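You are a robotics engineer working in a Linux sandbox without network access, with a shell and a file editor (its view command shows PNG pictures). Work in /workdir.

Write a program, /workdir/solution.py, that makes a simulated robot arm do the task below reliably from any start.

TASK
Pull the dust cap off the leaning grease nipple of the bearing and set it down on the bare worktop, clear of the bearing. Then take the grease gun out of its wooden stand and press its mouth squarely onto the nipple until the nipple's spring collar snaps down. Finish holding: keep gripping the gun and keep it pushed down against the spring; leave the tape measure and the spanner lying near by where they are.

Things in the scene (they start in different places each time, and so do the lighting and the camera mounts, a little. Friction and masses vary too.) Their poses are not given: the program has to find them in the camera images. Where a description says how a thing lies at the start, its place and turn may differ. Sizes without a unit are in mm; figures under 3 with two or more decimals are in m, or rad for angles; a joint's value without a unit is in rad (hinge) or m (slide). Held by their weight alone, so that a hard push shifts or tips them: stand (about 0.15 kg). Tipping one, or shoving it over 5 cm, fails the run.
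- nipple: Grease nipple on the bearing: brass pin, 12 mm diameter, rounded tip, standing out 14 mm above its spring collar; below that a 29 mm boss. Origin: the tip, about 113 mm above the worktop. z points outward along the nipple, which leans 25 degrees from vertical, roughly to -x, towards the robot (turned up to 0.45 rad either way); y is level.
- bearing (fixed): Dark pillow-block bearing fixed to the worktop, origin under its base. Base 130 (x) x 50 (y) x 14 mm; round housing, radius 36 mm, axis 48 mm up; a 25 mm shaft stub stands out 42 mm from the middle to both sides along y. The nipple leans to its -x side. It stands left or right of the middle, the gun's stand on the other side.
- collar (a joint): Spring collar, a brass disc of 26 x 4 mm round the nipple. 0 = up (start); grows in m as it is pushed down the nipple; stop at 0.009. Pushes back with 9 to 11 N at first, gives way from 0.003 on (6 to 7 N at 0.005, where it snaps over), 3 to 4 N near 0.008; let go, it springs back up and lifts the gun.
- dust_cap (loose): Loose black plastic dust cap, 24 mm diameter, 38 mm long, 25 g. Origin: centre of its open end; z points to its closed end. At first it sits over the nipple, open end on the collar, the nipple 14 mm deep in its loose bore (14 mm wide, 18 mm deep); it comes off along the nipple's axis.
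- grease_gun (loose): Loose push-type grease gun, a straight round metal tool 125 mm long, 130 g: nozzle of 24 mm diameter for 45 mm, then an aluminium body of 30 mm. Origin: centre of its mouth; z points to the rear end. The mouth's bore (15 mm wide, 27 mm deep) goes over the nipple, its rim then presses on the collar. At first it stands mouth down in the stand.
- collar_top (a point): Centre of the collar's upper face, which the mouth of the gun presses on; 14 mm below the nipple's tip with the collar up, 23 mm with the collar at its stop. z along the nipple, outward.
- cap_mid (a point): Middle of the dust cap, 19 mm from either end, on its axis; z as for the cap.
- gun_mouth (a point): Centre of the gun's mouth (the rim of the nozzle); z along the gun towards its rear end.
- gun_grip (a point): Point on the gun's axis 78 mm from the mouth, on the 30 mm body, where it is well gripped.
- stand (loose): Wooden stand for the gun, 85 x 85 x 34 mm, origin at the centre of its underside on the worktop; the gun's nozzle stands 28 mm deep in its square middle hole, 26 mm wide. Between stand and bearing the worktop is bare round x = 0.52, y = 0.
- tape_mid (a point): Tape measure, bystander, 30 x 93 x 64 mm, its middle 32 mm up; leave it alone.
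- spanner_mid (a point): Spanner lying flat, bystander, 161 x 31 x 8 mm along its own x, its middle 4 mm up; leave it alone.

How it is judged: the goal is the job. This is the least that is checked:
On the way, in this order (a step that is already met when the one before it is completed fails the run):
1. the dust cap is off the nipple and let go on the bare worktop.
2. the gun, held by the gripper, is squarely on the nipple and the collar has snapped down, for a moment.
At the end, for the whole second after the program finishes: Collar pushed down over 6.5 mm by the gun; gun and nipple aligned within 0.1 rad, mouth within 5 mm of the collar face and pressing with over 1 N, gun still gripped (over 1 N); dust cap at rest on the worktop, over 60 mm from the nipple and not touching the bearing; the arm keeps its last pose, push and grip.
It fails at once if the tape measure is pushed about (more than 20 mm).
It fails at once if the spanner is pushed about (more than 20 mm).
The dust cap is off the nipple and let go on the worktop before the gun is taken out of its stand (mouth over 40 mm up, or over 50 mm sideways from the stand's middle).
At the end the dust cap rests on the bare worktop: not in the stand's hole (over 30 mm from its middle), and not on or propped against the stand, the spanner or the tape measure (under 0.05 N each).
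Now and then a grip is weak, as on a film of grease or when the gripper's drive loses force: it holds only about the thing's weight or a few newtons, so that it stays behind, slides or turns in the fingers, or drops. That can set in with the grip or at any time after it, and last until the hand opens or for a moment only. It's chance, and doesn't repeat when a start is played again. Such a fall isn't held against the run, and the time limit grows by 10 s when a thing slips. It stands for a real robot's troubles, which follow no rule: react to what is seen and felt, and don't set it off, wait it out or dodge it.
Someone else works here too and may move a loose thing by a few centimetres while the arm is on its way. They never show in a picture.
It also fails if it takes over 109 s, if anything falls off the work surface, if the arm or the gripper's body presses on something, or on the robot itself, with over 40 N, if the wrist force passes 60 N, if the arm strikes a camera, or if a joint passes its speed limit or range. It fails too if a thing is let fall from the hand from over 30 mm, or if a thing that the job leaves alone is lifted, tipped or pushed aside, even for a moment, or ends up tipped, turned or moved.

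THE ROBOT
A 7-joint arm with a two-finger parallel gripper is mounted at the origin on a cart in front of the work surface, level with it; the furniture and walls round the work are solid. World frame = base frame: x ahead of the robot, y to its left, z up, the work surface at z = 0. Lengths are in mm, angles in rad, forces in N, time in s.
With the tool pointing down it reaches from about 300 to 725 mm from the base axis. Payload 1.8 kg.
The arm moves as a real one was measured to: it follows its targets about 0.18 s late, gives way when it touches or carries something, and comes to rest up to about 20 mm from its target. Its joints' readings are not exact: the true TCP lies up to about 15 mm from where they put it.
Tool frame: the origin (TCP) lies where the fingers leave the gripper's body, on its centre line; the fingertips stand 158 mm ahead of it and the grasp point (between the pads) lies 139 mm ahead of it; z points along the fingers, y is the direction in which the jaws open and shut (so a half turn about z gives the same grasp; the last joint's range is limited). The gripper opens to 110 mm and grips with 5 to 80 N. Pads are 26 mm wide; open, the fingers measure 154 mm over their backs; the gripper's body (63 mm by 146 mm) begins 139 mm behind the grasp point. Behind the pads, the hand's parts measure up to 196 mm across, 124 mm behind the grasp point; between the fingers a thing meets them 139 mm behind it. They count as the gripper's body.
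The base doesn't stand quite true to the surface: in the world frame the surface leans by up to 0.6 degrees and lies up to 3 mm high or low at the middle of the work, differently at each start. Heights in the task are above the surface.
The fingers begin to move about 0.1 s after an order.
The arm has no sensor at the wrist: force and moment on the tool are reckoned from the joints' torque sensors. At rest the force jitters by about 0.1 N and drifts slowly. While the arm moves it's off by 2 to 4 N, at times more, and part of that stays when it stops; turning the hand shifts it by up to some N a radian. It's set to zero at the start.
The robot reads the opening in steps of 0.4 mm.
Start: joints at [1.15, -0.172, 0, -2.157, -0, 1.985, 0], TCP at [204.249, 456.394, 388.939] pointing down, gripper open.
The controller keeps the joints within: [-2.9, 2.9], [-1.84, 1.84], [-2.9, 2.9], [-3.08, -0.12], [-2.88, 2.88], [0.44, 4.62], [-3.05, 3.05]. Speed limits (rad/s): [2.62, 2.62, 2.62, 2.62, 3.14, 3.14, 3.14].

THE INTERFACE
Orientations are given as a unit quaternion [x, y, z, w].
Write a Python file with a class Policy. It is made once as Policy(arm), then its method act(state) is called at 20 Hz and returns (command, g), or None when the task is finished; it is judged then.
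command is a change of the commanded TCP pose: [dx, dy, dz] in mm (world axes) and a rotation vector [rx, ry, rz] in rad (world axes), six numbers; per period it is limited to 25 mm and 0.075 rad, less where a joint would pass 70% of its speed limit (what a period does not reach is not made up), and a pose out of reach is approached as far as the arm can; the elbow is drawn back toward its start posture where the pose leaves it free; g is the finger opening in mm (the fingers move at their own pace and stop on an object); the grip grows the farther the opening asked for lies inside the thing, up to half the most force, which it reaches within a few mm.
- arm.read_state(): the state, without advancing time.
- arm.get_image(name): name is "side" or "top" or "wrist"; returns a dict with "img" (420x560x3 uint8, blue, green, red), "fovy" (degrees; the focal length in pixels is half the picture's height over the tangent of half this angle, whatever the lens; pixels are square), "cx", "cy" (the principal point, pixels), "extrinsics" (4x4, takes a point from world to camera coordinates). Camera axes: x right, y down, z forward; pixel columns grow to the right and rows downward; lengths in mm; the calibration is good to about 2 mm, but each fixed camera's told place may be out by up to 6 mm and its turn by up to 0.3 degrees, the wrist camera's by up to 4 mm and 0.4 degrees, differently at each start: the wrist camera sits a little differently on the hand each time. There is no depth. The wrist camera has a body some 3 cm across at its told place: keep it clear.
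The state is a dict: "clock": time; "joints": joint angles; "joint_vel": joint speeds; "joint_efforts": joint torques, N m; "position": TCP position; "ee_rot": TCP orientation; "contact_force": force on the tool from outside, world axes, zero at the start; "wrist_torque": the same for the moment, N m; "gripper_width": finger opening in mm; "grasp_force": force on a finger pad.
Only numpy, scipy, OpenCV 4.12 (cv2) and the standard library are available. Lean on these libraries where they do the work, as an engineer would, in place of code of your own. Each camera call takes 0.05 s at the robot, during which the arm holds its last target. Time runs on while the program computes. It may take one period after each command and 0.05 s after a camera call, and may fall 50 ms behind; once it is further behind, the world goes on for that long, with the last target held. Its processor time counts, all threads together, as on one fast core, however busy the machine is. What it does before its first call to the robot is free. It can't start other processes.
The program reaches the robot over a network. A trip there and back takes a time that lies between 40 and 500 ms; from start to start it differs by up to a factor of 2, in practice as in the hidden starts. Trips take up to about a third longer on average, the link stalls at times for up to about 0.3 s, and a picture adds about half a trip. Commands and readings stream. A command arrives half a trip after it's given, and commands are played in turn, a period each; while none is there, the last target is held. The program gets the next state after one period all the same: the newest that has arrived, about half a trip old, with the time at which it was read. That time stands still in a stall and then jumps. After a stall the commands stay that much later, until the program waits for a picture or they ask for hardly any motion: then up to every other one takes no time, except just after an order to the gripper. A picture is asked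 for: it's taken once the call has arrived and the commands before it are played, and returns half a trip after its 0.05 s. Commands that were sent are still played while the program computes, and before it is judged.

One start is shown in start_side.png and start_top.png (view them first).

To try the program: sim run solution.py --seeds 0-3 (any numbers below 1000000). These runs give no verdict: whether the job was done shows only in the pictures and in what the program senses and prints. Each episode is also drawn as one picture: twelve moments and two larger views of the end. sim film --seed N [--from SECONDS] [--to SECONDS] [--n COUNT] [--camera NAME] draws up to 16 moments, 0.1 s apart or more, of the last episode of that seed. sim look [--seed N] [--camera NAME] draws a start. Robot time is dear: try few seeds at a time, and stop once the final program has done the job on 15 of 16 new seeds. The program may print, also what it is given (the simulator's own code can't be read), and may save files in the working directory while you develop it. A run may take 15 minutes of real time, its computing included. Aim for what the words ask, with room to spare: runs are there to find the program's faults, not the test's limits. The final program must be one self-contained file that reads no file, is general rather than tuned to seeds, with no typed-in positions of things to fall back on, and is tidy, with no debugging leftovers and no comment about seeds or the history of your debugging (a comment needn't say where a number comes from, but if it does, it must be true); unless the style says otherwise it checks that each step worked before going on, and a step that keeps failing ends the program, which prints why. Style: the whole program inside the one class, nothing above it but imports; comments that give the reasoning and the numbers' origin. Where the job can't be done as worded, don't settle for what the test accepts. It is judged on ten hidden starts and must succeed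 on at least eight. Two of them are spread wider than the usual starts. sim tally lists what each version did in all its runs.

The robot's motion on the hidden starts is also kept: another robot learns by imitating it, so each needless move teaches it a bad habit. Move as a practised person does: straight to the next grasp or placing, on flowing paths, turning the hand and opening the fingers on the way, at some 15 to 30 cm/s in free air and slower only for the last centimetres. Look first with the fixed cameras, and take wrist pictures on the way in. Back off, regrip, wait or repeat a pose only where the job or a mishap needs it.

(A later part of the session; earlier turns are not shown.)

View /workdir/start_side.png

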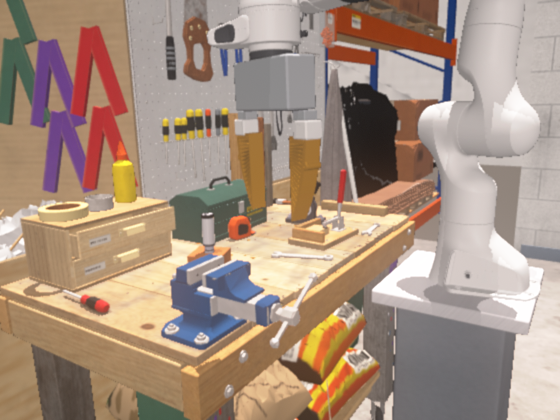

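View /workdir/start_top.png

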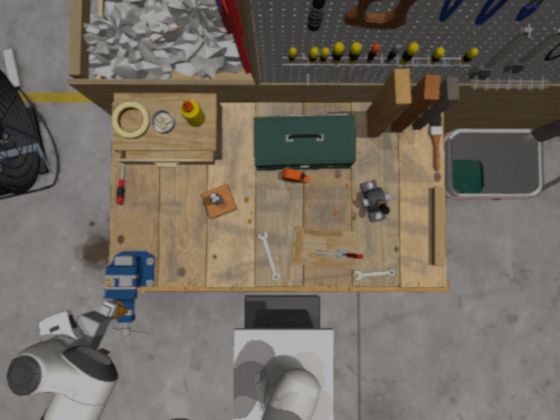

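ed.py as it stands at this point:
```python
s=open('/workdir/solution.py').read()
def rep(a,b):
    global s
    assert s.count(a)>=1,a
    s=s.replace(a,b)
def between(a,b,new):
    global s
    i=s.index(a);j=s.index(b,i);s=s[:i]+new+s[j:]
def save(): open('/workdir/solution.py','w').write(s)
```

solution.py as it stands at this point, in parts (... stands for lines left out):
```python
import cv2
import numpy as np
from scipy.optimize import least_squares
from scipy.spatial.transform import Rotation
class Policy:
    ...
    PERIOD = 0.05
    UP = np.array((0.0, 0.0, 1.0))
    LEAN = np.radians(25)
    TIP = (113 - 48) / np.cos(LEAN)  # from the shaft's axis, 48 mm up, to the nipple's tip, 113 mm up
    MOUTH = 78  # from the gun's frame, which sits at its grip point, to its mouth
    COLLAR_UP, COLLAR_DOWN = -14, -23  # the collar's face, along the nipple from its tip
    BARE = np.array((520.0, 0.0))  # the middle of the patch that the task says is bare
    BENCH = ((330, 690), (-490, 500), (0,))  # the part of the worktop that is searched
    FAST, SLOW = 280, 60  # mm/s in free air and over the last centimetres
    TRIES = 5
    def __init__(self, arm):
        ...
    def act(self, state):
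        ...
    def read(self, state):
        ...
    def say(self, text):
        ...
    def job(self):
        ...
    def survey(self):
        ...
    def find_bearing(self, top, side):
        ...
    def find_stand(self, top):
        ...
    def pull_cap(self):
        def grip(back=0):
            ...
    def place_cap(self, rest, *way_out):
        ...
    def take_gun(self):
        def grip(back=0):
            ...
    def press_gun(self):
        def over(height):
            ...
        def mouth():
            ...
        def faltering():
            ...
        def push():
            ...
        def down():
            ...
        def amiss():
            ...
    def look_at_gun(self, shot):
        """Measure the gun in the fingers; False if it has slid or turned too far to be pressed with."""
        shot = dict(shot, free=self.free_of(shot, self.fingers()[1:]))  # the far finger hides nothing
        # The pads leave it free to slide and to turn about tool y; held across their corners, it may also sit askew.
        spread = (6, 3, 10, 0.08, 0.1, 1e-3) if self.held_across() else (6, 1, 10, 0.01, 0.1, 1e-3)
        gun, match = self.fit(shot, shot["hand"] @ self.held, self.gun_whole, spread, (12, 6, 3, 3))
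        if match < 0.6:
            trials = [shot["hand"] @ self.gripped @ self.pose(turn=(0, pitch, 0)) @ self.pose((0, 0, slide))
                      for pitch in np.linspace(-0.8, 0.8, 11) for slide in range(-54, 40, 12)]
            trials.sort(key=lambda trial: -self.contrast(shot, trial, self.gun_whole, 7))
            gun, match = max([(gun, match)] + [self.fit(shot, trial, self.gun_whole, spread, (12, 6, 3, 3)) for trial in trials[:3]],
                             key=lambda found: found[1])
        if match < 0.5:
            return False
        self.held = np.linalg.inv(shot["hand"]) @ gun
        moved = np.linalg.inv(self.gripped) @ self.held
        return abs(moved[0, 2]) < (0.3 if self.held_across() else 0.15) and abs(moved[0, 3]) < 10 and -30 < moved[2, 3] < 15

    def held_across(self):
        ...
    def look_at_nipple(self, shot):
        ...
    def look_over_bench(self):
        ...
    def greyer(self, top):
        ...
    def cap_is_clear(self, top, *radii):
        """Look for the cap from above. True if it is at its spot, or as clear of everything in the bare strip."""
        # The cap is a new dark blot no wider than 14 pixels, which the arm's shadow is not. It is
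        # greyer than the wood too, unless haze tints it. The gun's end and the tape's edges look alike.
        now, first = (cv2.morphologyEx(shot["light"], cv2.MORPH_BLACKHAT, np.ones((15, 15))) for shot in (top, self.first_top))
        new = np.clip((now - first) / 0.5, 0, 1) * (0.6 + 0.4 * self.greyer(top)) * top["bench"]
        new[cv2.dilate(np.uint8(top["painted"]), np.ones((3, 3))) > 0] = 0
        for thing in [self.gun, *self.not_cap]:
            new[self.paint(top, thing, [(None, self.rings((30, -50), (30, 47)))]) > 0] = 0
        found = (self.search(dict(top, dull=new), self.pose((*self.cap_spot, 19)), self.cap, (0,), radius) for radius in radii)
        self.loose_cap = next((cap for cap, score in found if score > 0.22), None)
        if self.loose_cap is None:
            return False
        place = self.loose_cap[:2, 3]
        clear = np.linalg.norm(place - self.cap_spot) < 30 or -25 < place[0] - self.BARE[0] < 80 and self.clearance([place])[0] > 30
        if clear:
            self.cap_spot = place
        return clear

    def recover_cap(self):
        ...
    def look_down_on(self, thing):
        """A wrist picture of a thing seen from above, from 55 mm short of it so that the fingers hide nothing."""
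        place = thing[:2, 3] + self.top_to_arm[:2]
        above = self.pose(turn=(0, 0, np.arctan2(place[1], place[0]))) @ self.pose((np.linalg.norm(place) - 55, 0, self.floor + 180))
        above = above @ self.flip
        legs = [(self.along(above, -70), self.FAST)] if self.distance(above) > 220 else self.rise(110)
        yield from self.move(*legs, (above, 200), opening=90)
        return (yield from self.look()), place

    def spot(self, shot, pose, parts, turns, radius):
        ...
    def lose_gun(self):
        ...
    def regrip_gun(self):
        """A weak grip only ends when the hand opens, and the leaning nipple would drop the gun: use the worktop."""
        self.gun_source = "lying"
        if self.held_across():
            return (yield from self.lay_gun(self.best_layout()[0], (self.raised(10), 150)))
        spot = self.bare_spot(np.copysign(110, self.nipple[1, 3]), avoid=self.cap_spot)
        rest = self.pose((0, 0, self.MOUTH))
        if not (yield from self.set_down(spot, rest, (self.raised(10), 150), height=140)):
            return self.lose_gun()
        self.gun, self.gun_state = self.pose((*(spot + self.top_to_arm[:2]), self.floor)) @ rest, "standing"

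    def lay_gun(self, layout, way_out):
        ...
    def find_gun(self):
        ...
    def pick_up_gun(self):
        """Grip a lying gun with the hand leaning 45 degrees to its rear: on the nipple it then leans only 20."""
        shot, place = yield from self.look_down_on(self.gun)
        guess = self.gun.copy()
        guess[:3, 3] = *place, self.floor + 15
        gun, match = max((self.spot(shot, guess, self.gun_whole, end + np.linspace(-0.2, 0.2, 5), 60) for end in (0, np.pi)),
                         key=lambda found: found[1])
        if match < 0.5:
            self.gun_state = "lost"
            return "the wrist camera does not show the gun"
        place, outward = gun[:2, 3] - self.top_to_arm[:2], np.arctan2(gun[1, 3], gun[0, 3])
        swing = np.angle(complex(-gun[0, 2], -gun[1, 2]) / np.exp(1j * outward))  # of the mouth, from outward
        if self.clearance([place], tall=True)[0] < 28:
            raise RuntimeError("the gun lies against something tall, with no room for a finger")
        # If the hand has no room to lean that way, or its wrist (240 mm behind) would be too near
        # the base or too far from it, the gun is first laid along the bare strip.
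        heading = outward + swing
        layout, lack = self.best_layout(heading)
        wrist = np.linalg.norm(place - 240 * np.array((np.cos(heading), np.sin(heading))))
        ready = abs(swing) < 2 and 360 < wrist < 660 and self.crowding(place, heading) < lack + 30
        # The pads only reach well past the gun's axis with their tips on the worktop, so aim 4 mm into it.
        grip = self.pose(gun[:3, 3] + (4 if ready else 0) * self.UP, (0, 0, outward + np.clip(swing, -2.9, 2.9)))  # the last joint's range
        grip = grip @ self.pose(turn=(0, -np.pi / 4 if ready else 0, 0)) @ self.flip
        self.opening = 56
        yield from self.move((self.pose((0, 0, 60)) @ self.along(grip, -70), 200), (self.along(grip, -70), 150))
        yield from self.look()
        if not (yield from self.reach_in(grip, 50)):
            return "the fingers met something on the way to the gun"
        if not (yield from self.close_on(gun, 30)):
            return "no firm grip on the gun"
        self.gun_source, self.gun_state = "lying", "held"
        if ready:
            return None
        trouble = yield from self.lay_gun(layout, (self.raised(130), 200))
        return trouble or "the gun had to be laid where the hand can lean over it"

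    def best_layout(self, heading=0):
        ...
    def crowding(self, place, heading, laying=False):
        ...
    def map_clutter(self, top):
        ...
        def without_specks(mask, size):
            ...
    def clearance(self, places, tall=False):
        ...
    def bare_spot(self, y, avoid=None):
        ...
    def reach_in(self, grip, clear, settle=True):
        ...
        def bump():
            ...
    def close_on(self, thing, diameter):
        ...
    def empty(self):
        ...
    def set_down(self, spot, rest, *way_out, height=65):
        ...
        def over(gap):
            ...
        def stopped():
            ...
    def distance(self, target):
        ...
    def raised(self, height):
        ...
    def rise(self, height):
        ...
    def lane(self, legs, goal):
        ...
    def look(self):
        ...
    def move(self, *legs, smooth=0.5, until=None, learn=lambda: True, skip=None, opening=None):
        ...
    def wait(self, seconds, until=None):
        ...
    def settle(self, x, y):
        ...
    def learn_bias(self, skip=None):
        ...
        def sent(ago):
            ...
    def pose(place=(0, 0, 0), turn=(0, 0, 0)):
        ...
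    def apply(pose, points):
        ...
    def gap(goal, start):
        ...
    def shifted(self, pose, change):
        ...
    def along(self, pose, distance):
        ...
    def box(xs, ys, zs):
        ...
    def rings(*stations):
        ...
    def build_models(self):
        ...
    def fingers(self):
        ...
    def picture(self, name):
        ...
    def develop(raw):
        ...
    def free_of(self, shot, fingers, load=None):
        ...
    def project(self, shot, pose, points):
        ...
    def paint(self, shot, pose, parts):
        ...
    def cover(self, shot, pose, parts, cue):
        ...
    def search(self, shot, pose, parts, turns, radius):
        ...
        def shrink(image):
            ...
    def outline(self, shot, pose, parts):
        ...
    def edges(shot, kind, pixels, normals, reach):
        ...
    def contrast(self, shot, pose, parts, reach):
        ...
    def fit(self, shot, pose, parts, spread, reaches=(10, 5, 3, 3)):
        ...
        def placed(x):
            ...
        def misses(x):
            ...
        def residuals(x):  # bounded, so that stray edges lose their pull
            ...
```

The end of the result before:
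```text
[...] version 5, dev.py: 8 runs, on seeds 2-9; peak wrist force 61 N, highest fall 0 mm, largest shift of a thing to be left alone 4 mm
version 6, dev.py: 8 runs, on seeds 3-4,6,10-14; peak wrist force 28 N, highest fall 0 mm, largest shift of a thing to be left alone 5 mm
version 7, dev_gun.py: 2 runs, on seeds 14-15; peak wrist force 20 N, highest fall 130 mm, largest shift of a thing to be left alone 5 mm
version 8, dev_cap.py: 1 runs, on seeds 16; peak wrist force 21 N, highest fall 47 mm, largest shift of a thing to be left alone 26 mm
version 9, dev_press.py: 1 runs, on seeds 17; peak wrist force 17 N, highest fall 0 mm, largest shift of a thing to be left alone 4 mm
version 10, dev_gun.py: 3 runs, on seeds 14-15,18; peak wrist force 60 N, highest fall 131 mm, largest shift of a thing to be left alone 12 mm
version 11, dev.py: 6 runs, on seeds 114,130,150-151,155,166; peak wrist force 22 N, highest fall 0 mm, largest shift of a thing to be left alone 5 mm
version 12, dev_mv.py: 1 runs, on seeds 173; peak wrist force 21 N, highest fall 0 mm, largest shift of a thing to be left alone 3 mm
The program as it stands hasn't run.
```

```bash
cd /workdir && cat -n solution.py | sed -n 242,251p;  cat -n solution.py | sed -n 470,700p
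```

```bash
cd /workdir && cat -n solution.py | sed -n 700,1000p; awk 'length>125{print FILENAME": "FNR": "length}' solution.py
```

```text
   242	                yield from self.wait(0.2)
   243	                self.gun_state = "lost" if self.gun_source == "lying" else self.gun_source
   244	                return "the grip went weak as the gun was lifted"
   245	        shot = yield from self.look()
   246	        if self.empty():
   247	            return self.lose_gun()
   248	        if not self.look_at_gun(shot) or self.squeeze < 15:
   249	            self.gun_state = "badly held"
   250	            return "the gun has shifted in the fingers, or the grip is weak"
   251	        if not self.look_at_nipple(shot):
   470	            return "the fingers met something on the way to the gun"
   471	        if not (yield from self.close_on(gun, 30)):
   472	            return "no firm grip on the gun"
   473	        self.gun_source, self.gun_state = "lying", "held"
   474	        if ready:
   475	            return None
   476	        trouble = yield from self.lay_gun(layout, (self.raised(130), 200))
   477	        return trouble or "the gun had to be laid where the hand can lean over it"
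   478	
   479	    def best_layout(self, heading=0):
   480	        """The least crowded (place, heading of the mouth) along the bare strip, within half a turn, and its crowding."""
   481	        layouts = [(self.BARE + (x, y), turn) for x in (0, 15) for y in range(-200, 201, 20)
   482	                   for turn in (-1.4, 1.4) if abs(turn - heading) < 2.9]
   483	        lacks = [self.crowding(*layout, laying=True) + 0.1 * abs(layout[0][1]) for layout in layouts]
   484	        return layouts[np.argmin(lacks)], min(lacks)
   485	
   486	    def crowding(self, place, heading, laying=False):
   487	        """By how many mm a hand leaning behind a lying gun lacks room, and the gun itself if it is yet to be laid."""
   488	        ahead = np.array((np.cos(heading), np.sin(heading)))
   489	        lack = (55, 90, 100, 100) - self.clearance(place - np.outer((50, 110, 170, 230), ahead), tall=True)
   490	        if laying:
   491	            places = place + np.outer((75, 40, 0, -45), ahead)
   492	            room = np.minimum(self.clearance(places), np.linalg.norm(places - self.cap_spot, axis=1) - 20)
   493	            lack = np.r_[lack, 5 * ((30, 35, 50, 35) - room)]
   494	        return np.maximum(lack, 0).sum()
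   495	
   496	    def map_clutter(self, top):
   497	        """Distance in mm, for each pixel, to what is not bare wood; and to what is tall: painted tools and the bearing."""
   498	        def without_specks(mask, size):
   499	            return cv2.morphologyEx(np.uint8(mask), cv2.MORPH_OPEN, np.ones((size, size)))
   500	
   501	        tall = without_specks(top["painted"], 2) | self.paint(top, self.nipple, self.capped)
   502	        everything = tall | without_specks(top["grey"] > 0.6, 2) | without_specks(top["orange"] > 0.5, 5)
   503	        scale = self.apply(top["E"], (*self.BARE, 0))[2] / top["K"][0, 0]
   504	        self.room = [scale * cv2.distanceTransform(1 - mask, cv2.DIST_L2, 5) for mask in (everything, tall)]
   505	
   506	    def clearance(self, places, tall=False):
   507	        u, v = np.round(self.project(self.first_top, np.eye(4), np.c_[places, np.zeros(len(places))])).astype(int).T
   508	        return self.room[tall][v, u]
   509	
   510	    def bare_spot(self, y, avoid=None):
   511	        """The place in the bare strip nearest to y that has 55 mm of room, or as much as there is."""
   512	        places = self.BARE + np.mgrid[-5:16:5, -150:151:5].reshape(2, -1).T
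   513	        # The hand is wide, and the bearing is tall: it gets twice the room.
   514	        room = np.minimum(self.clearance(places), np.linalg.norm(places - self.nipple_from_top[:2, 3], axis=1) - 60)
   515	        if avoid is not None:
   516	            room = np.minimum(room, np.linalg.norm(places - avoid, axis=1) - 12)
   517	        return places[np.argmin(np.linalg.norm(places - self.BARE - (0, y), axis=1) + 6 * np.maximum(55 - room, 0))]
   518	
   519	    # ---------------------------------------------------------------- gripping and placing
   520	
   521	    def reach_in(self, grip, clear, settle=True):
   522	        """Get on the approach axis by `clear` mm short of the grip, then run in along it."""
   523	        unloaded = self.force
   524	
   525	        def bump():
   526	            return (unloaded - self.force) @ grip[:3, 2] > 10  # well over the 2 to 4 N of error in motion
   527	
   528	        arrived = yield from self.move((self.along(grip, -clear), 150), (self.along(grip, -15), 130), (grip, self.SLOW),
   529	                                       smooth=0.3, until=bump)
   530	        if arrived and settle:
   531	            yield from self.settle(4.5, 3)
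   532	        if arrived and not bump():
   533	            return True
   534	        yield from self.move((self.along(grip, -100), 150), learn=None)
   535	        return False
   536	
   537	    def close_on(self, thing, diameter):
   538	        """Ask for 10 mm less than the diameter: the full 40 N, and a clear sign if the thing gets away."""
   539	        wide, self.opening = self.opening, diameter - 10
   540	        yield from self.wait(self.lag + 0.7, until=lambda: self.squeeze > 25)
   541	        if self.squeeze < 25 or abs(self.width - diameter) > 6:
   542	            self.opening = wide
   543	            yield from self.wait(self.lag + 0.2)
   544	            return False
   545	        # The pads centre the thing and square it up, leaving only its pitch about tool y.
   546	        seen = np.linalg.inv(self.hand) @ thing
   547	        pitch = np.arctan2(seen[0, 2], -seen[2, 2])
   548	        self.held = self.gripped = self.pose(seen[:3, 3] * (1, 0, 1)) @ self.flip @ self.pose(turn=(0, pitch, 0))
   549	        return True
   550	
   551	    def empty(self):
   552	        return self.width < self.opening + 1.5
   553	
   554	    def set_down(self, spot, rest, *way_out, height=65):
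   555	        """Carry what is held to a spot, as the top camera sees it, and let go on touching the worktop."""
   556	        def over(gap):
   557	            return self.pose((*(spot + self.top_to_arm[:2]), self.floor + gap)) @ rest @ np.linalg.inv(self.held)
   558	
   559	        def stopped():
   560	            heights.append(self.hand[2, 3])
   561	            return len(heights) > 3 and 0 <= abs(heights[-4] - heights[-1]) < 1 and heights[-1] - self.aim[2, 3] < 35
   562	
   563	        # The worktop's height is known to some 5 mm. Aiming 10 mm into it presses with a few newtons,
   564	        # and a hand that stops well short of its aim has landed.
   565	        legs, heights = [*self.lane(list(way_out), over(height)), (over(15), 180), (over(-10), self.SLOW)], []
   566	        for _ in range(3):
   567	            if not (yield from self.move(*legs, until=self.empty, learn=None)):
   568	                break
   569	            yield from self.wait(self.lag - 0.1)
   570	            yield from self.wait(0.5, until=stopped)
   571	            if self.hand[2, 3] - self.aim[2, 3] > 4:
   572	                break
   573	            legs = [(self.raised(-10), self.SLOW)]
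   574	        landed, self.opening = not self.empty(), 46
   575	        yield from self.wait(0.15)
   576	        return landed
   577	
   578	    # ---------------------------------------------------------------- motion
   579	
   580	    def distance(self, target):
   581	        return np.linalg.norm(target[:3, 3] - self.aim[:3, 3])
   582	
   583	    def raised(self, height):
   584	        return self.pose((0, 0, height)) @ self.aim
   585	
   586	    def rise(self, height):
   587	        """The leg, if one is needed, that draws the hand back along the fingers to a height."""
   588	        lift = self.floor + height - self.aim[2, 3]
   589	        return [(self.along(self.aim, lift / self.aim[2, 2]), 200)] if lift > 0 else []
   590	
   591	    def lane(self, legs, goal):
   592	        """Go on from `legs` to the goal, high early and low late, bowed into the bare strip past the tall tools."""
   593	        start = legs[-1][0] if legs else self.aim
   594	        change = self.gap(goal, start)
   595	        for share in (0.25, 0.7) if abs(change[1]) > 150 else ():
   596	            via = self.shifted(start, change * share)
   597	            via[0, 3] = max(via[0, 3], self.BARE[0] - 30)
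   598	            via[2, 3] = start[2, 3] + change[2] * (1 - (1 - share) ** 2 if change[2] > 0 else share ** 2)
   599	            legs = legs + [(via, self.FAST)]
   600	        return legs + [(goal, self.FAST)]
   601	
   602	    def look(self):
   603	        """A wrist picture. The arm comes to rest for it, which also shows how far it is off its target."""
   604	        for _ in range(3):
   605	            shot = self.picture("wrist")
   606	            miss = self.gap(self.sent, self.hand) - self.bias
   607	            if np.linalg.norm(miss[:3]) < 30 and np.linalg.norm(miss[3:]) < 0.12:
   608	                self.bias += 0.8 * miss
   609	                return shot
   610	            # More than sag and friction explain: something is in the way, or a joint's speed limit cut the move short.
   611	            if np.linalg.norm(self.force) > 15:
   612	                yield from self.move((self.pose((0, 0, 40)) @ self.hand, 150), learn=None)
   613	                raise RuntimeError("something is in the hand's way")
   614	            goal, self.aim, self.sent = self.aim, self.hand, self.shifted(self.hand, self.bias)
   615	            self.history = [(-np.inf, self.sent)]
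   616	            yield from self.move((goal, 150))
   617	        raise RuntimeError("the arm cannot reach the pose it needs")
   618	
   619	    def move(self, *legs, smooth=0.5, until=None, learn=lambda: True, skip=None, opening=None):
   620	        """Run through (pose, speed) legs without stopping; False if `until` cut the move short.
   621	
   622	        Averaging the constant-speed polyline over `smooth` seconds rounds its corners and its ends.
   623	        The bias is learnt while `learn` holds, except along `skip`. The fingers take `opening` once
   624	        they are above the things on the bench.
   625	        """
   626	        start = self.aim
   627	        knots = np.array([np.zeros(6)] + [self.gap(pose, start) for pose, _ in legs])
   628	        steps = np.diff(knots, axis=0)
   629	        spans = np.maximum(np.linalg.norm(steps[:, :3], axis=1) / [speed for _, speed in legs],
   630	                           np.linalg.norm(steps[:, 3:], axis=1) / 0.9)  # rad/s
   631	        times = np.r_[0, np.cumsum(spans + 1e-3)]
   632	        window = np.hanning(round(smooth / self.PERIOD) + 2)[1:-1]
   633	        ticks = self.PERIOD * np.arange(2 - len(window), np.ceil(times[-1] / self.PERIOD) + len(window))
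   634	        for point in np.column_stack([np.convolve(np.interp(ticks, times, column), window / window.sum(), "valid")
   635	                                      for column in knots.T]):
   636	            if until and until():
   637	                return False
   638	            self.aim = self.shifted(start, point)
   639	            if opening and self.aim[2, 3] > 140:
   640	                self.opening = opening
   641	            if learn and learn():
   642	                self.learn_bias(skip)
   643	            yield
   644	        return True
   645	
   646	    def wait(self, seconds, until=None):
   647	        end = self.clock + seconds
   648	        while not (until and until()):
   649	            if self.clock >= end:
   650	                return False
   651	            yield
   652	        return True
   653	
   654	    def settle(self, x, y):
   655	        """Go on correcting until the hand is within x and y of its aim, in its own axes."""
   656	        end = self.clock + self.lag + 1.2
   657	        while self.clock < end:
   658	            if np.all(abs(self.apply(np.linalg.inv(self.aim), self.hand[:3, 3])) < (x, y, 12)):
   659	                return
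   660	            self.learn_bias()
   661	            yield
   662	
   663	    def learn_bias(self, skip=None):
   664	        """Learn how far the arm stays off its target, through sag and friction, to aim off by as much.
   665	
   666	        The reading is compared with the target one lag ago. While the target moves, a miss along
   667	        its way tells the lag rather than the bias, and a miss across it counts less with speed.
   668	        """
   669	        def sent(ago):
   670	            return next((pose for time, pose in reversed(self.history) if time <= self.clock - ago), self.history[0][1])
   671	
   672	        lever = np.repeat((1, 150), 3)  # mm per rad, to weigh turns against shifts
   673	        miss = (self.gap(sent(self.lag), self.hand) - self.bias) * lever
   674	        way = self.gap(sent(self.lag - 0.2), sent(self.lag + 0.2)) * lever
   675	        length = np.linalg.norm(way)
   676	        if length > 70:  # fast enough; `way` spans 0.4 s
   677	            self.lag = np.clip(self.lag + 0.15 * 0.4 * (miss @ way) / length ** 2, 0.2, 1.0)
   678	        miss -= way * (miss @ way) / (length ** 2 + 6 ** 2)
   679	        if skip is not None:
   680	            miss[:3] -= skip * (miss[:3] @ skip)
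   681	        gain = 0.12 / (1 + (length / 35) ** 2)
   682	        self.bias = np.clip(self.bias * lever + gain * miss, -20, 20) / lever
   683	
   684	    # ---------------------------------------------------------------- geometry
   685	
   686	    @staticmethod
   687	    def pose(place=(0, 0, 0), turn=(0, 0, 0)):
   688	        matrix = np.eye(4)
   689	        matrix[:3, :3] = Rotation.from_rotvec(turn).as_matrix()
   690	        matrix[:3, 3] = place
   691	        return matrix
   692	
   693	    @staticmethod
   694	    def apply(pose, points):
   695	        return np.asarray(points, float) @ pose[:3, :3].T + pose[:3, 3]
   696	
   697	    @staticmethod
   698	    def gap(goal, start):
   699	        """Shift and rotation vector, in world axes, that lead from start to goal."""
   700	        return np.r_[goal[:3, 3] - start[:3, 3], Rotation.from_matrix(goal[:3, :3] @ start[:3, :3].T).as_rotvec()]
```

```text
   700	        return np.r_[goal[:3, 3] - start[:3, 3], Rotation.from_matrix(goal[:3, :3] @ start[:3, :3].T).as_rotvec()]
   701	
   702	    def shifted(self, pose, change):
   703	        moved = self.pose(pose[:3, 3] + change[:3], change[3:])
   704	        moved[:3, :3] = moved[:3, :3] @ pose[:3, :3]
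   705	        return moved
   706	
   707	    def along(self, pose, distance):
   708	        return pose @ self.pose((0, 0, distance))
   709	
   710	    @staticmethod
   711	    def box(xs, ys, zs):
   712	        return np.array([(x, y, z) for x in xs for y in ys for z in zs], float)
   713	
   714	    @staticmethod
   715	    def rings(*stations):
   716	        turn = np.linspace(0, 2 * np.pi, 32, endpoint=False)
   717	        return np.vstack([np.c_[r * np.cos(turn), r * np.sin(turn), np.full(32, z)] for r, z in stations])
   718	
   719	    def build_models(self):
   720	        """A model lists convex parts from back to front, each with the colour cue that sets it off.
   721	
   722	        Sizes are the task's, a little less where wrist pictures show edges to be rounded or faceted;
   723	        the housing's width and the gun's black end ring are read from those pictures too.
   724	        The bearing is given in the nipple's frame, the stand in the gun's.
   725	        """
   726	        self.nipple_in_bearing = self.along(self.pose((0, 0, 48), (0, -self.LEAN, 0)), self.TIP)
   727	        base = np.linalg.inv(self.nipple_in_bearing)
   728	        shaft = base @ self.pose((0, 0, 48), (np.pi / 2, 0, 0))
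   729	        self.block = [("grey", self.apply(base, self.box((-65, 65), (-25, 25), (0, 12)))),
   730	                      ("grey", self.apply(shaft, self.rings((12.3, -41.5), (12.3, 41.5)))),
   731	                      ("grey", self.apply(shaft, self.rings((33.7, -23), (35.7, -21), (35.7, 21), (33.7, 23))))]
   732	        self.collar = [("yellow", self.rings((12.8, -18), (12.8, -14)))]
   733	        self.capped = self.block + self.collar + [("dark", self.rings((12, -14), (12, 24)))]
   734	        self.cap = [("dull", self.rings((12, -19), (12, 19)))]
   735	        body = [("grey", self.rings((14.8, -33), (14.8, 44))), ("dark", self.rings((14.8, 39), (14.8, 46)))]
   736	        self.gun_whole = [("grey", self.rings((11.8, -78), (11.8, -33)))] + body
   737	        self.gun_out = [("grey", self.rings((12, -50), (12, -33)))] + body  # what shows above the stand
   738	        self.stand = [("orange", self.box((-42.5, 42.5), (-42.5, 42.5), (-84, -50)))]
   739	
   740	    def fingers(self):
   741	        """Two wedges, 26 mm wide, as (place along the tool, thickness) fitted to wrist pictures."""
   742	        profile = ((19, 0), (19, 0.2), (-14, 17.6), (-47, 29.5), (-81, 37.6), (-81, 0))
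   743	        return [("yellow", np.array([(x, side * (self.width / 2 + back), z) for x in (-13, 13) for z, back in profile]))
   744	                for side in (-1, 1)]
   745	
   746	    # ---------------------------------------------------------------- vision
   747	
   748	    def picture(self, name):
   749	        raw = self.arm.get_image(name)
   750	        self.read(self.arm.read_state())
   751	        shot = self.develop(raw)
   752	        if name == "wrist":
   753	            if self.camera is None:  # the first one is taken with the arm at rest
   754	                self.camera = shot["E"] @ self.hand
   755	            shot["hand"] = np.linalg.inv(shot["E"]) @ self.camera  # the hand at the moment of the picture
   756	            shot["E"] = self.camera @ self.mount @ np.linalg.inv(shot["hand"])
   757	            shot["free"] = self.free_of(shot, self.fingers())
   758	        else:
   759	            shot["bench"] = self.paint(shot, np.eye(4), [(None, self.box(*self.BENCH))])
   760	            shot["free"] = np.ones_like(shot["bench"])
   761	            for cue in ("grey", "orange"):
   762	                shot[cue] *= shot["bench"]
   763	        return shot
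   764	
   765	    @staticmethod
   766	    def develop(raw):
   767	        """Cues from 0 to 1. Ratios of colours are the same in sun and shadow.
   768	
   769	        In logarithms, wood has red over blue by about 0.35 and metal by 0; red over green is 0.15
   770	        for wood, 0.4 for the stand and more for the tape; green over blue is over 0.6 for brass.
   771	        """
   772	        colour = raw["img"].astype(np.float32)
   773	        blue, green, red = cv2.split(cv2.log(cv2.GaussianBlur(colour, (0, 0), 0.7) + 6))
   774	        focal = colour.shape[0] / 2 / np.tan(np.radians(raw["fovy"]) / 2)
   775	        grey = np.clip((0.3 - (red - blue)) / 0.3, 0, 1) * (red - green > -0.25)
   776	        dark = np.clip((4.6 - green) / 1.2, 0, 1)
   777	        return {"K": np.array([[focal, 0, raw["cx"]], [0, focal, raw["cy"]], [0, 0, 1]]),
   778	                "E": np.array(raw["extrinsics"]), "colour": colour, "warmth": red - blue, "light": green,
   779	                "grey": grey, "dark": dark,
   780	                # Black plastic: gloss may turn it grey, though never bright, and glare may tint it.
   781	                "dull": np.maximum(grey * np.clip((4.9 - green) / 0.4, 0, 1), dark),
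   782	                "orange": np.clip((red - green - 0.18) / 0.17, 0, 1) * (red - green < 0.6),
   783	                "yellow": np.clip((green - blue - 0.1) / 0.6, 0, 1),
   784	                "painted": abs(red - green - 0.2) > 0.4}
   785	
   786	    def free_of(self, shot, fingers, load=None):
   787	        """Mask of the wrist picture that the hand and its load leave in view."""
   788	        hidden = self.paint(shot, shot["hand"], fingers)
   789	        if load:
   790	            hidden |= self.paint(shot, shot["hand"] @ self.held, load)
   791	        hidden[365 if len(fingers) == 1 else 335:] = 1  # the gripper's body and the fingers' roots
   792	        return 1 - cv2.dilate(hidden, np.ones((7, 7)))
   793	
   794	    def project(self, shot, pose, points):
   795	        rays = self.apply(shot["E"] @ pose, points) @ shot["K"].T
   796	        return rays[:, :2] / np.maximum(rays[:, 2:], 1)
   797	
   798	    def paint(self, shot, pose, parts):
   799	        mask = np.zeros(shot["grey"].shape, np.uint8)
   800	        for _, points in parts:
   801	            hull = cv2.convexHull(np.round(self.project(shot, pose, points) * 8).astype(np.int32))
   802	            cv2.fillConvexPoly(mask, hull, 1, shift=3)
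   803	        return mask
   804	
   805	    def cover(self, shot, pose, parts, cue):
   806	        """Mean of a cue over what shows of the parts."""
   807	        return cv2.mean(shot[cue], self.paint(shot, pose, parts) & shot["free"])[0]
   808	
   809	    def search(self, shot, pose, parts, turns, radius):
   810	        """Slide and turn the silhouette over the worktop; best is full of its cue with none round it."""
   811	        def shrink(image):
   812	            return cv2.copyMakeBorder(cv2.resize(image, None, fx=0.5, fy=0.5, interpolation=cv2.INTER_AREA),
   813	                                      *[60] * 4, cv2.BORDER_CONSTANT)
   814	
   815	        kind = parts[0][0]
   816	        cue = shrink((shot[kind] - 0.5) * shot["free"])
   817	        camera = np.linalg.inv(shot["E"])
   818	        origin = self.project(shot, pose, [(0, 0, 0)])[0]
   819	        scale = shot["K"][0, 0] / self.apply(shot["E"], pose[:3, 3])[2] / 2
   820	        span, band = int(radius * scale), max(2, int(8 * scale))
   821	        found, best = pose, -1
   822	        for turn in turns:
   823	            trial = self.shifted(pose, np.array((0, 0, 0, 0, 0, turn)))
   824	            body = self.paint(shot, trial, parts)
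   825	            if kind == "orange":
   826	                body &= 1 - self.paint(shot, trial, parts[1:])
   827	            body = shrink(body)
   828	            if not body.any():
   829	                continue
   830	            halo = cv2.dilate(body, np.ones((2 * band + 1,) * 2)) - body
   831	            u, v, w, h = cv2.boundingRect(halo)
   832	            template = (body / body.sum() - halo / halo.sum())[v:v + h, u:u + w].astype(np.float32)
   833	            left, top = max(u - span, 0), max(v - span, 0)
   834	            _, score, _, (du, dv) = cv2.minMaxLoc(cv2.matchTemplate(cue[top:v + h + span, left:u + w + span], template, cv2.TM_CCORR))
   835	            if score > best:
   836	                ray = camera[:3, :3] @ np.linalg.solve(shot["K"], np.r_[origin + 2 * np.array((left + du - u, top + dv - v)), 1])
   837	                trial[:3, 3] = camera[:3, 3] + ray * (pose[2, 3] - camera[2, 3]) / ray[2]
   838	                found, best = trial, score
   839	        return found, best
   840	
   841	    def outline(self, shot, pose, parts):
   842	        """For each part: its cue, model points every 3 pixels of its visible outline, and their normals."""
   843	        covers = [cv2.dilate(self.paint(shot, pose, [part]), np.ones((3, 3))) for part in parts]
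   844	        rows, columns = shot["free"].shape
   845	        for i, (kind, points) in enumerate(parts):
   846	            pixels = self.project(shot, pose, points)
   847	            ring = cv2.convexHull(pixels.astype(np.float32), returnPoints=False).ravel()
   848	            ring = np.r_[ring, ring[0]]
   849	            sides = np.diff(pixels[ring], axis=0)
   850	            lengths = np.linalg.norm(sides, axis=1) + 1e-9
   851	            run = np.r_[0, np.cumsum(lengths)]
   852	            marks = np.arange(1.5, min(run[-1], 3000), 3)
   853	            spots = np.column_stack([np.interp(marks, run, column) for column in points[ring].T])
   854	            normals = (sides / lengths[:, None])[np.searchsorted(run, marks) - 1][:, ::-1] * (1, -1)
   855	            u, v = np.round(self.project(shot, pose, spots)).astype(int).T
   856	            keep = (u > 2) & (v > 2) & (u < columns - 3) & (v < rows - 3)
   857	            u, v = u * keep, v * keep
   858	            keep &= shot["free"][v, u] > 0
   859	            for j, cover in enumerate(covers):
   860	                if j > i or j < i and parts[j][0] == kind:  # hidden, or no contrast
   861	                    keep &= cover[v, u] == 0
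   862	            if keep.any():
   863	                yield kind, spots[keep], normals[keep]
   864	
   865	    @staticmethod
   866	    def edges(shot, kind, pixels, normals, reach):
   867	        """Along each normal, where the cue falls most, and whether it falls clearly.
   868	
   869	        Cues are not linear in the blur, so the raw colour's gradient gives the fraction of a pixel.
   870	        """
   871	        offsets = np.arange(-reach - 1, reach + 1.1, 0.5)
   872	        grid = (pixels[:, None] + normals[:, None] * offsets[:, None]).astype(np.float32)
   873	        cue, colour = (cv2.remap(shot[name], grid, None, cv2.INTER_LINEAR, borderMode=cv2.BORDER_REPLICATE)
   874	                       for name in (kind, "colour"))
   875	        offsets = offsets[2:-2]
   876	        fall = cue[:, :-4] - cue[:, 4:]
   877	        best = np.argmax(fall * (1 - 0.5 * (offsets / reach) ** 2), axis=1)
   878	        weight = np.sum((colour[:, 1:-3] - colour[:, 3:-1]) ** 2, axis=2) * (abs(offsets - offsets[best, None]) < 1.8) + 1e-9
   879	        return pixels + normals * (weight @ offsets / weight.sum(axis=1))[:, None], fall[np.arange(len(best)), best] > 0.12
   880	
   881	    def contrast(self, shot, pose, parts, reach):
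   882	        """Share of the outline that has an edge within reach: a quick way to rank guesses."""
   883	        clear = [self.edges(shot, kind, self.project(shot, pose, spots), normals, reach)[1]
   884	                 for kind, spots, normals in self.outline(shot, pose, parts)]
   885	        return np.concatenate(clear).mean() if clear else 0
   886	
   887	    def fit(self, shot, pose, parts, spread, reaches=(10, 5, 3, 3)):
   888	        """Pull the outline onto the edges within shrinking reaches (pixels).
   889	
   890	        `spread` says how far the pose may be out, in mm and rad about its own axes.
   891	        Returns the pose and the share of the outline that lies on an edge.
   892	        """
   893	        def placed(x):
   894	            return pose @ self.pose(x[:3] * spread[:3], x[3:] * spread[3:])
   895	
   896	        def misses(x):
   897	            return np.sum((self.project(shot, placed(x), spots) - marks) * normals, axis=1)
   898	
   899	        def residuals(x):  # bounded, so that stray edges lose their pull
   900	            miss = misses(x)[clear]
   901	            return np.r_[0.5 * miss / (1 + 2 * abs(miss) / reach), x]
   902	
   903	        x = np.zeros(6)
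   904	        for reach in reaches:
   905	            found = [(spots, normals, *self.edges(shot, kind, self.project(shot, placed(x), spots), normals, reach))
   906	                     for kind, spots, normals in self.outline(shot, placed(x), parts)]
   907	            if not found:
   908	                return pose, 0.0
   909	            spots, normals, marks, clear = (np.concatenate(column) for column in zip(*found))
   910	            x = least_squares(residuals, x, method="lm", max_nfev=40, ftol=1e-3).x
   911	        return placed(x), np.sum(clear & (abs(misses(x)) < 1.5)) / len(clear)
solution.py: 303: 133
solution.py: 342: 127
solution.py: 347: 127
solution.py: 352: 132
solution.py: 392: 133
solution.py: 464: 139
solution.py: 834: 134
solution.py: 836: 129
```

```bash
cd /workdir && cp solution.py sol_before_tidy.py && cat > t.py <<'EOF'
from ed import *
rep("""            gun, match = max([(gun, match)] + [self.fit(shot, trial, self.gun_whole, spread, (12, 6, 3, 3)) for trial in trials[:3]],
                             key=lambda found: found[1])
""","""            fits = [self.fit(shot, trial, self.gun_whole, spread, (12, 6, 3, 3)) for trial in trials[:3]]
            gun, match = max([(gun, match)] + fits, key=lambda found: found[1])
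""")
rep("""        now, first = (cv2.morphologyEx(shot["light"], cv2.MORPH_BLACKHAT, np.ones((15, 15))) for shot in (top, self.first_top))
""","""        now, first = (cv2.morphologyEx(shot["light"], cv2.MORPH_BLACKHAT, np.ones((15, 15)))
                      for shot in (top, self.first_top))
""")
rep("""        found = (self.search(dict(top, dull=new), self.pose((*self.cap_spot, 19)), self.cap, (0,), radius) for radius in radii)
""","""        expected = self.pose((*self.cap_spot, 19))
        found = (self.search(dict(top, dull=new), expected, self.cap, (0,), radius) for radius in radii)
""")
rep("""        clear = np.linalg.norm(place - self.cap_spot) < 30 or -25 < place[0] - self.BARE[0] < 80 and self.clearance([place])[0] > 30
""","""        in_strip = -25 < place[0] - self.BARE[0] < 80 and self.clearance([place])[0] > 30
        clear = np.linalg.norm(place - self.cap_spot) < 30 or in_strip
""")
rep("""        above = self.pose(turn=(0, 0, np.arctan2(place[1], place[0]))) @ self.pose((np.linalg.norm(place) - 55, 0, self.floor + 180))
        above = above @ self.flip
""","""        outward = self.pose(turn=(0, 0, np.arctan2(place[1], place[0])))
        above = outward @ self.pose((np.linalg.norm(place) - 55, 0, self.floor + 180)) @ self.flip
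""")
rep("""        grip = self.pose(gun[:3, 3] + (4 if ready else 0) * self.UP, (0, 0, outward + np.clip(swing, -2.9, 2.9)))  # the last joint's range
""","""        turn = outward + np.clip(swing, -2.9, 2.9)  # the last joint's range
        grip = self.pose(gun[:3, 3] + (4 if ready else 0) * self.UP, (0, 0, turn))
""")
rep("""            _, score, _, (du, dv) = cv2.minMaxLoc(cv2.matchTemplate(cue[top:v + h + span, left:u + w + span], template, cv2.TM_CCORR))
            if score > best:
                ray = camera[:3, :3] @ np.linalg.solve(shot["K"], np.r_[origin + 2 * np.array((left + du - u, top + dv - v)), 1])
""","""            scores = cv2.matchTemplate(cue[top:v + h + span, left:u + w + span], template, cv2.TM_CCORR)
            _, score, _, (du, dv) = cv2.minMaxLoc(scores)
            if score > best:
                pixel = origin + 2 * np.array((left + du - u, top + dv - v))
                ray = camera[:3, :3] @ np.linalg.solve(shot["K"], np.r_[pixel, 1])
""")
rep("and 0 <= abs(heights","and abs(heights")
rep("""        self.gun_source = "lying"
        if self.held_across():""","""        self.gun_source = "lying"  # like a gun picked off the worktop, it now has no place to fall back into
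        if self.held_across():""")
save()
EOF
python3 t.py && python3 -c "import solution" && python3 -m pyflakes solution.py 2>&1 | head; time sim run solution.py --seeds 200-203
```

```text
seed 200: ran (21.86 s, 0.18 s of it while the program computed)
  peaks (forces smoothed over 0.04 s; joint_speed as a share of its limit): {'wrist_N': 20.82, 'joint_speed': 0.34}
  printed:
     20.5 s  collar down: mouth 20.1 mm down the nipple, 2.3 mm and 0.013 rad off its axis, push 19.1 N, grip 40 N, slip 1.0 mm
seed 201: ran (22.42 s, 0.22 s of it while the program computed)
  peaks (forces smoothed over 0.04 s; joint_speed as a share of its limit): {'wrist_N': 23.55, 'joint_speed': 0.44}
  printed:
     21.0 s  collar down: mouth 22.3 mm down the nipple, 1.8 mm and 0.016 rad off its axis, push 22.4 N, grip 40 N, slip 0.5 mm
seed 202: ran (22.13 s, 0.21 s of it while the program computed)
  peaks (forces smoothed over 0.04 s; joint_speed as a share of its limit): {'wrist_N': 18.59, 'joint_speed': 0.52}
  printed:
     20.7 s  collar down: mouth 22.5 mm down the nipple, 2.1 mm and 0.005 rad off its axis, push 19.0 N, grip 40 N, slip 0.4 mm
seed 203: ran (21.79 s, 0.11 s of it while the program computed)
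  peaks (forces smoothed over 0.04 s; joint_speed as a share of its limit): {'wrist_N': 22.24, 'joint_speed': 0.58}
  printed:
     20.4 s  collar down: mouth 20.9 mm down the nipple, 1.3 mm and 0.010 rad off its axis, push 20.0 N, grip 40 N, slip 2.4 mm
seed 200 drawn, picture: /workdir/pics/film_39_200.png
seed 201 drawn, picture: /workdir/pics/film_39_201.png
seed 202 drawn, picture: /workdir/pics/film_39_202.png
seed 203 drawn, picture: /workdir/pics/film_39_203.png
4 run

real	1m6.699s
user	0m0.023s
sys	0m0.015s
```

View /workdir/pics/film_39_200.png

```bash
cd /workdir && sim tally | tail -3; md5sum solution.py
```

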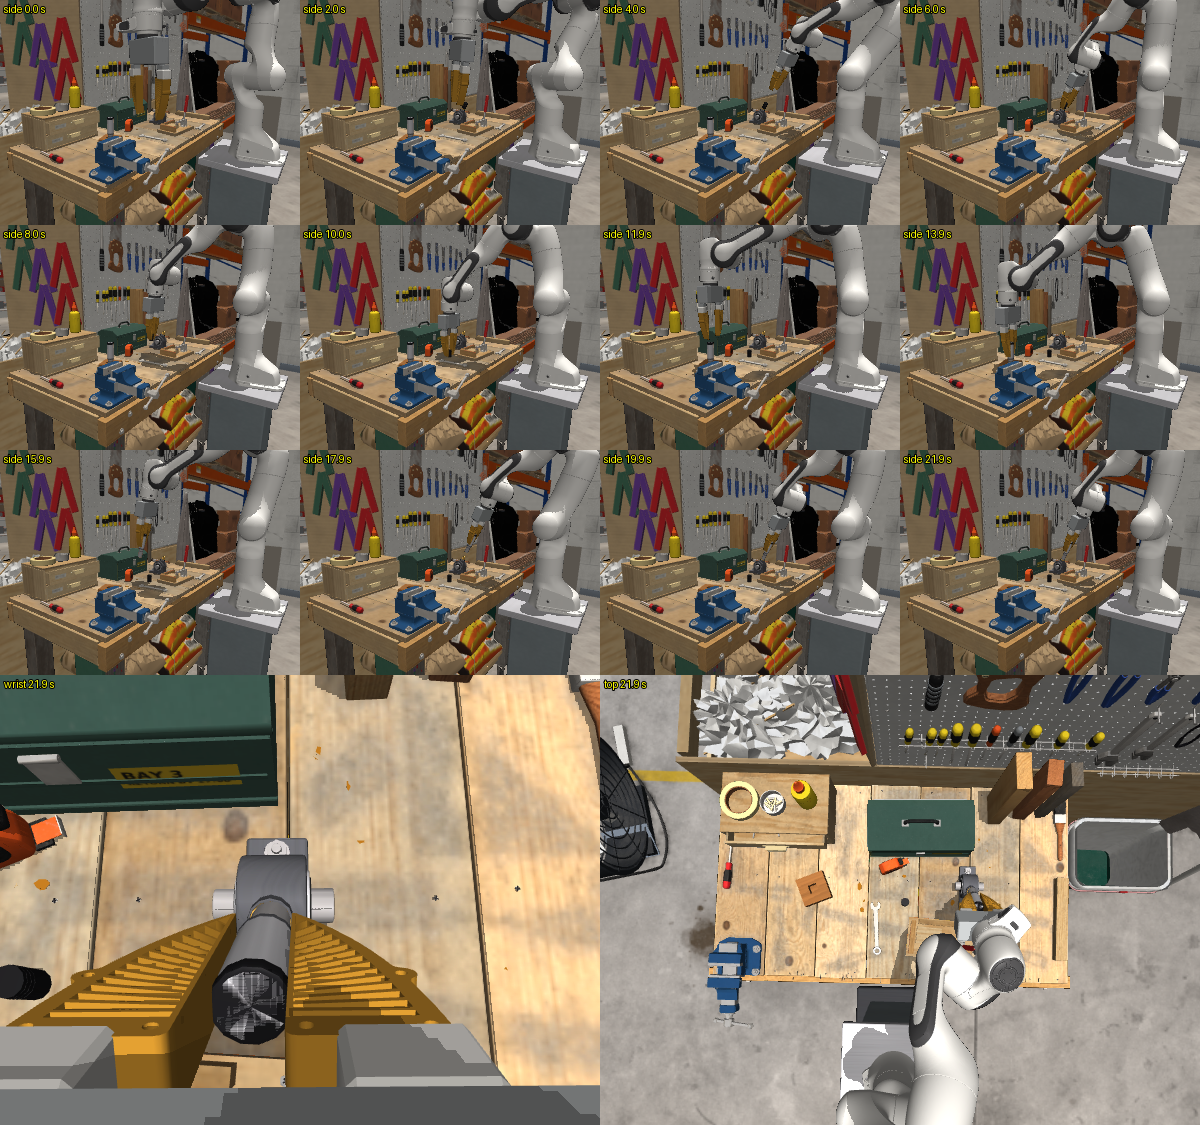

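```text
version 11, dev.py: 6 runs, on seeds 114,130,150-151,155,166; peak wrist force 22 N, highest fall 0 mm, largest shift of a thing to be left alone 5 mm
version 12, dev_mv.py: 1 runs, on seeds 173; peak wrist force 21 N, highest fall 0 mm, largest shift of a thing to be left alone 3 mm
version 13, solution.py as it stands: 4 runs, on seeds 200-203; peak wrist force 24 N, highest fall 0 mm, largest shift of a thing to be left alone 5 mm
7cd12a743762d077b3cc0fbb84d5993e  solution.py
```

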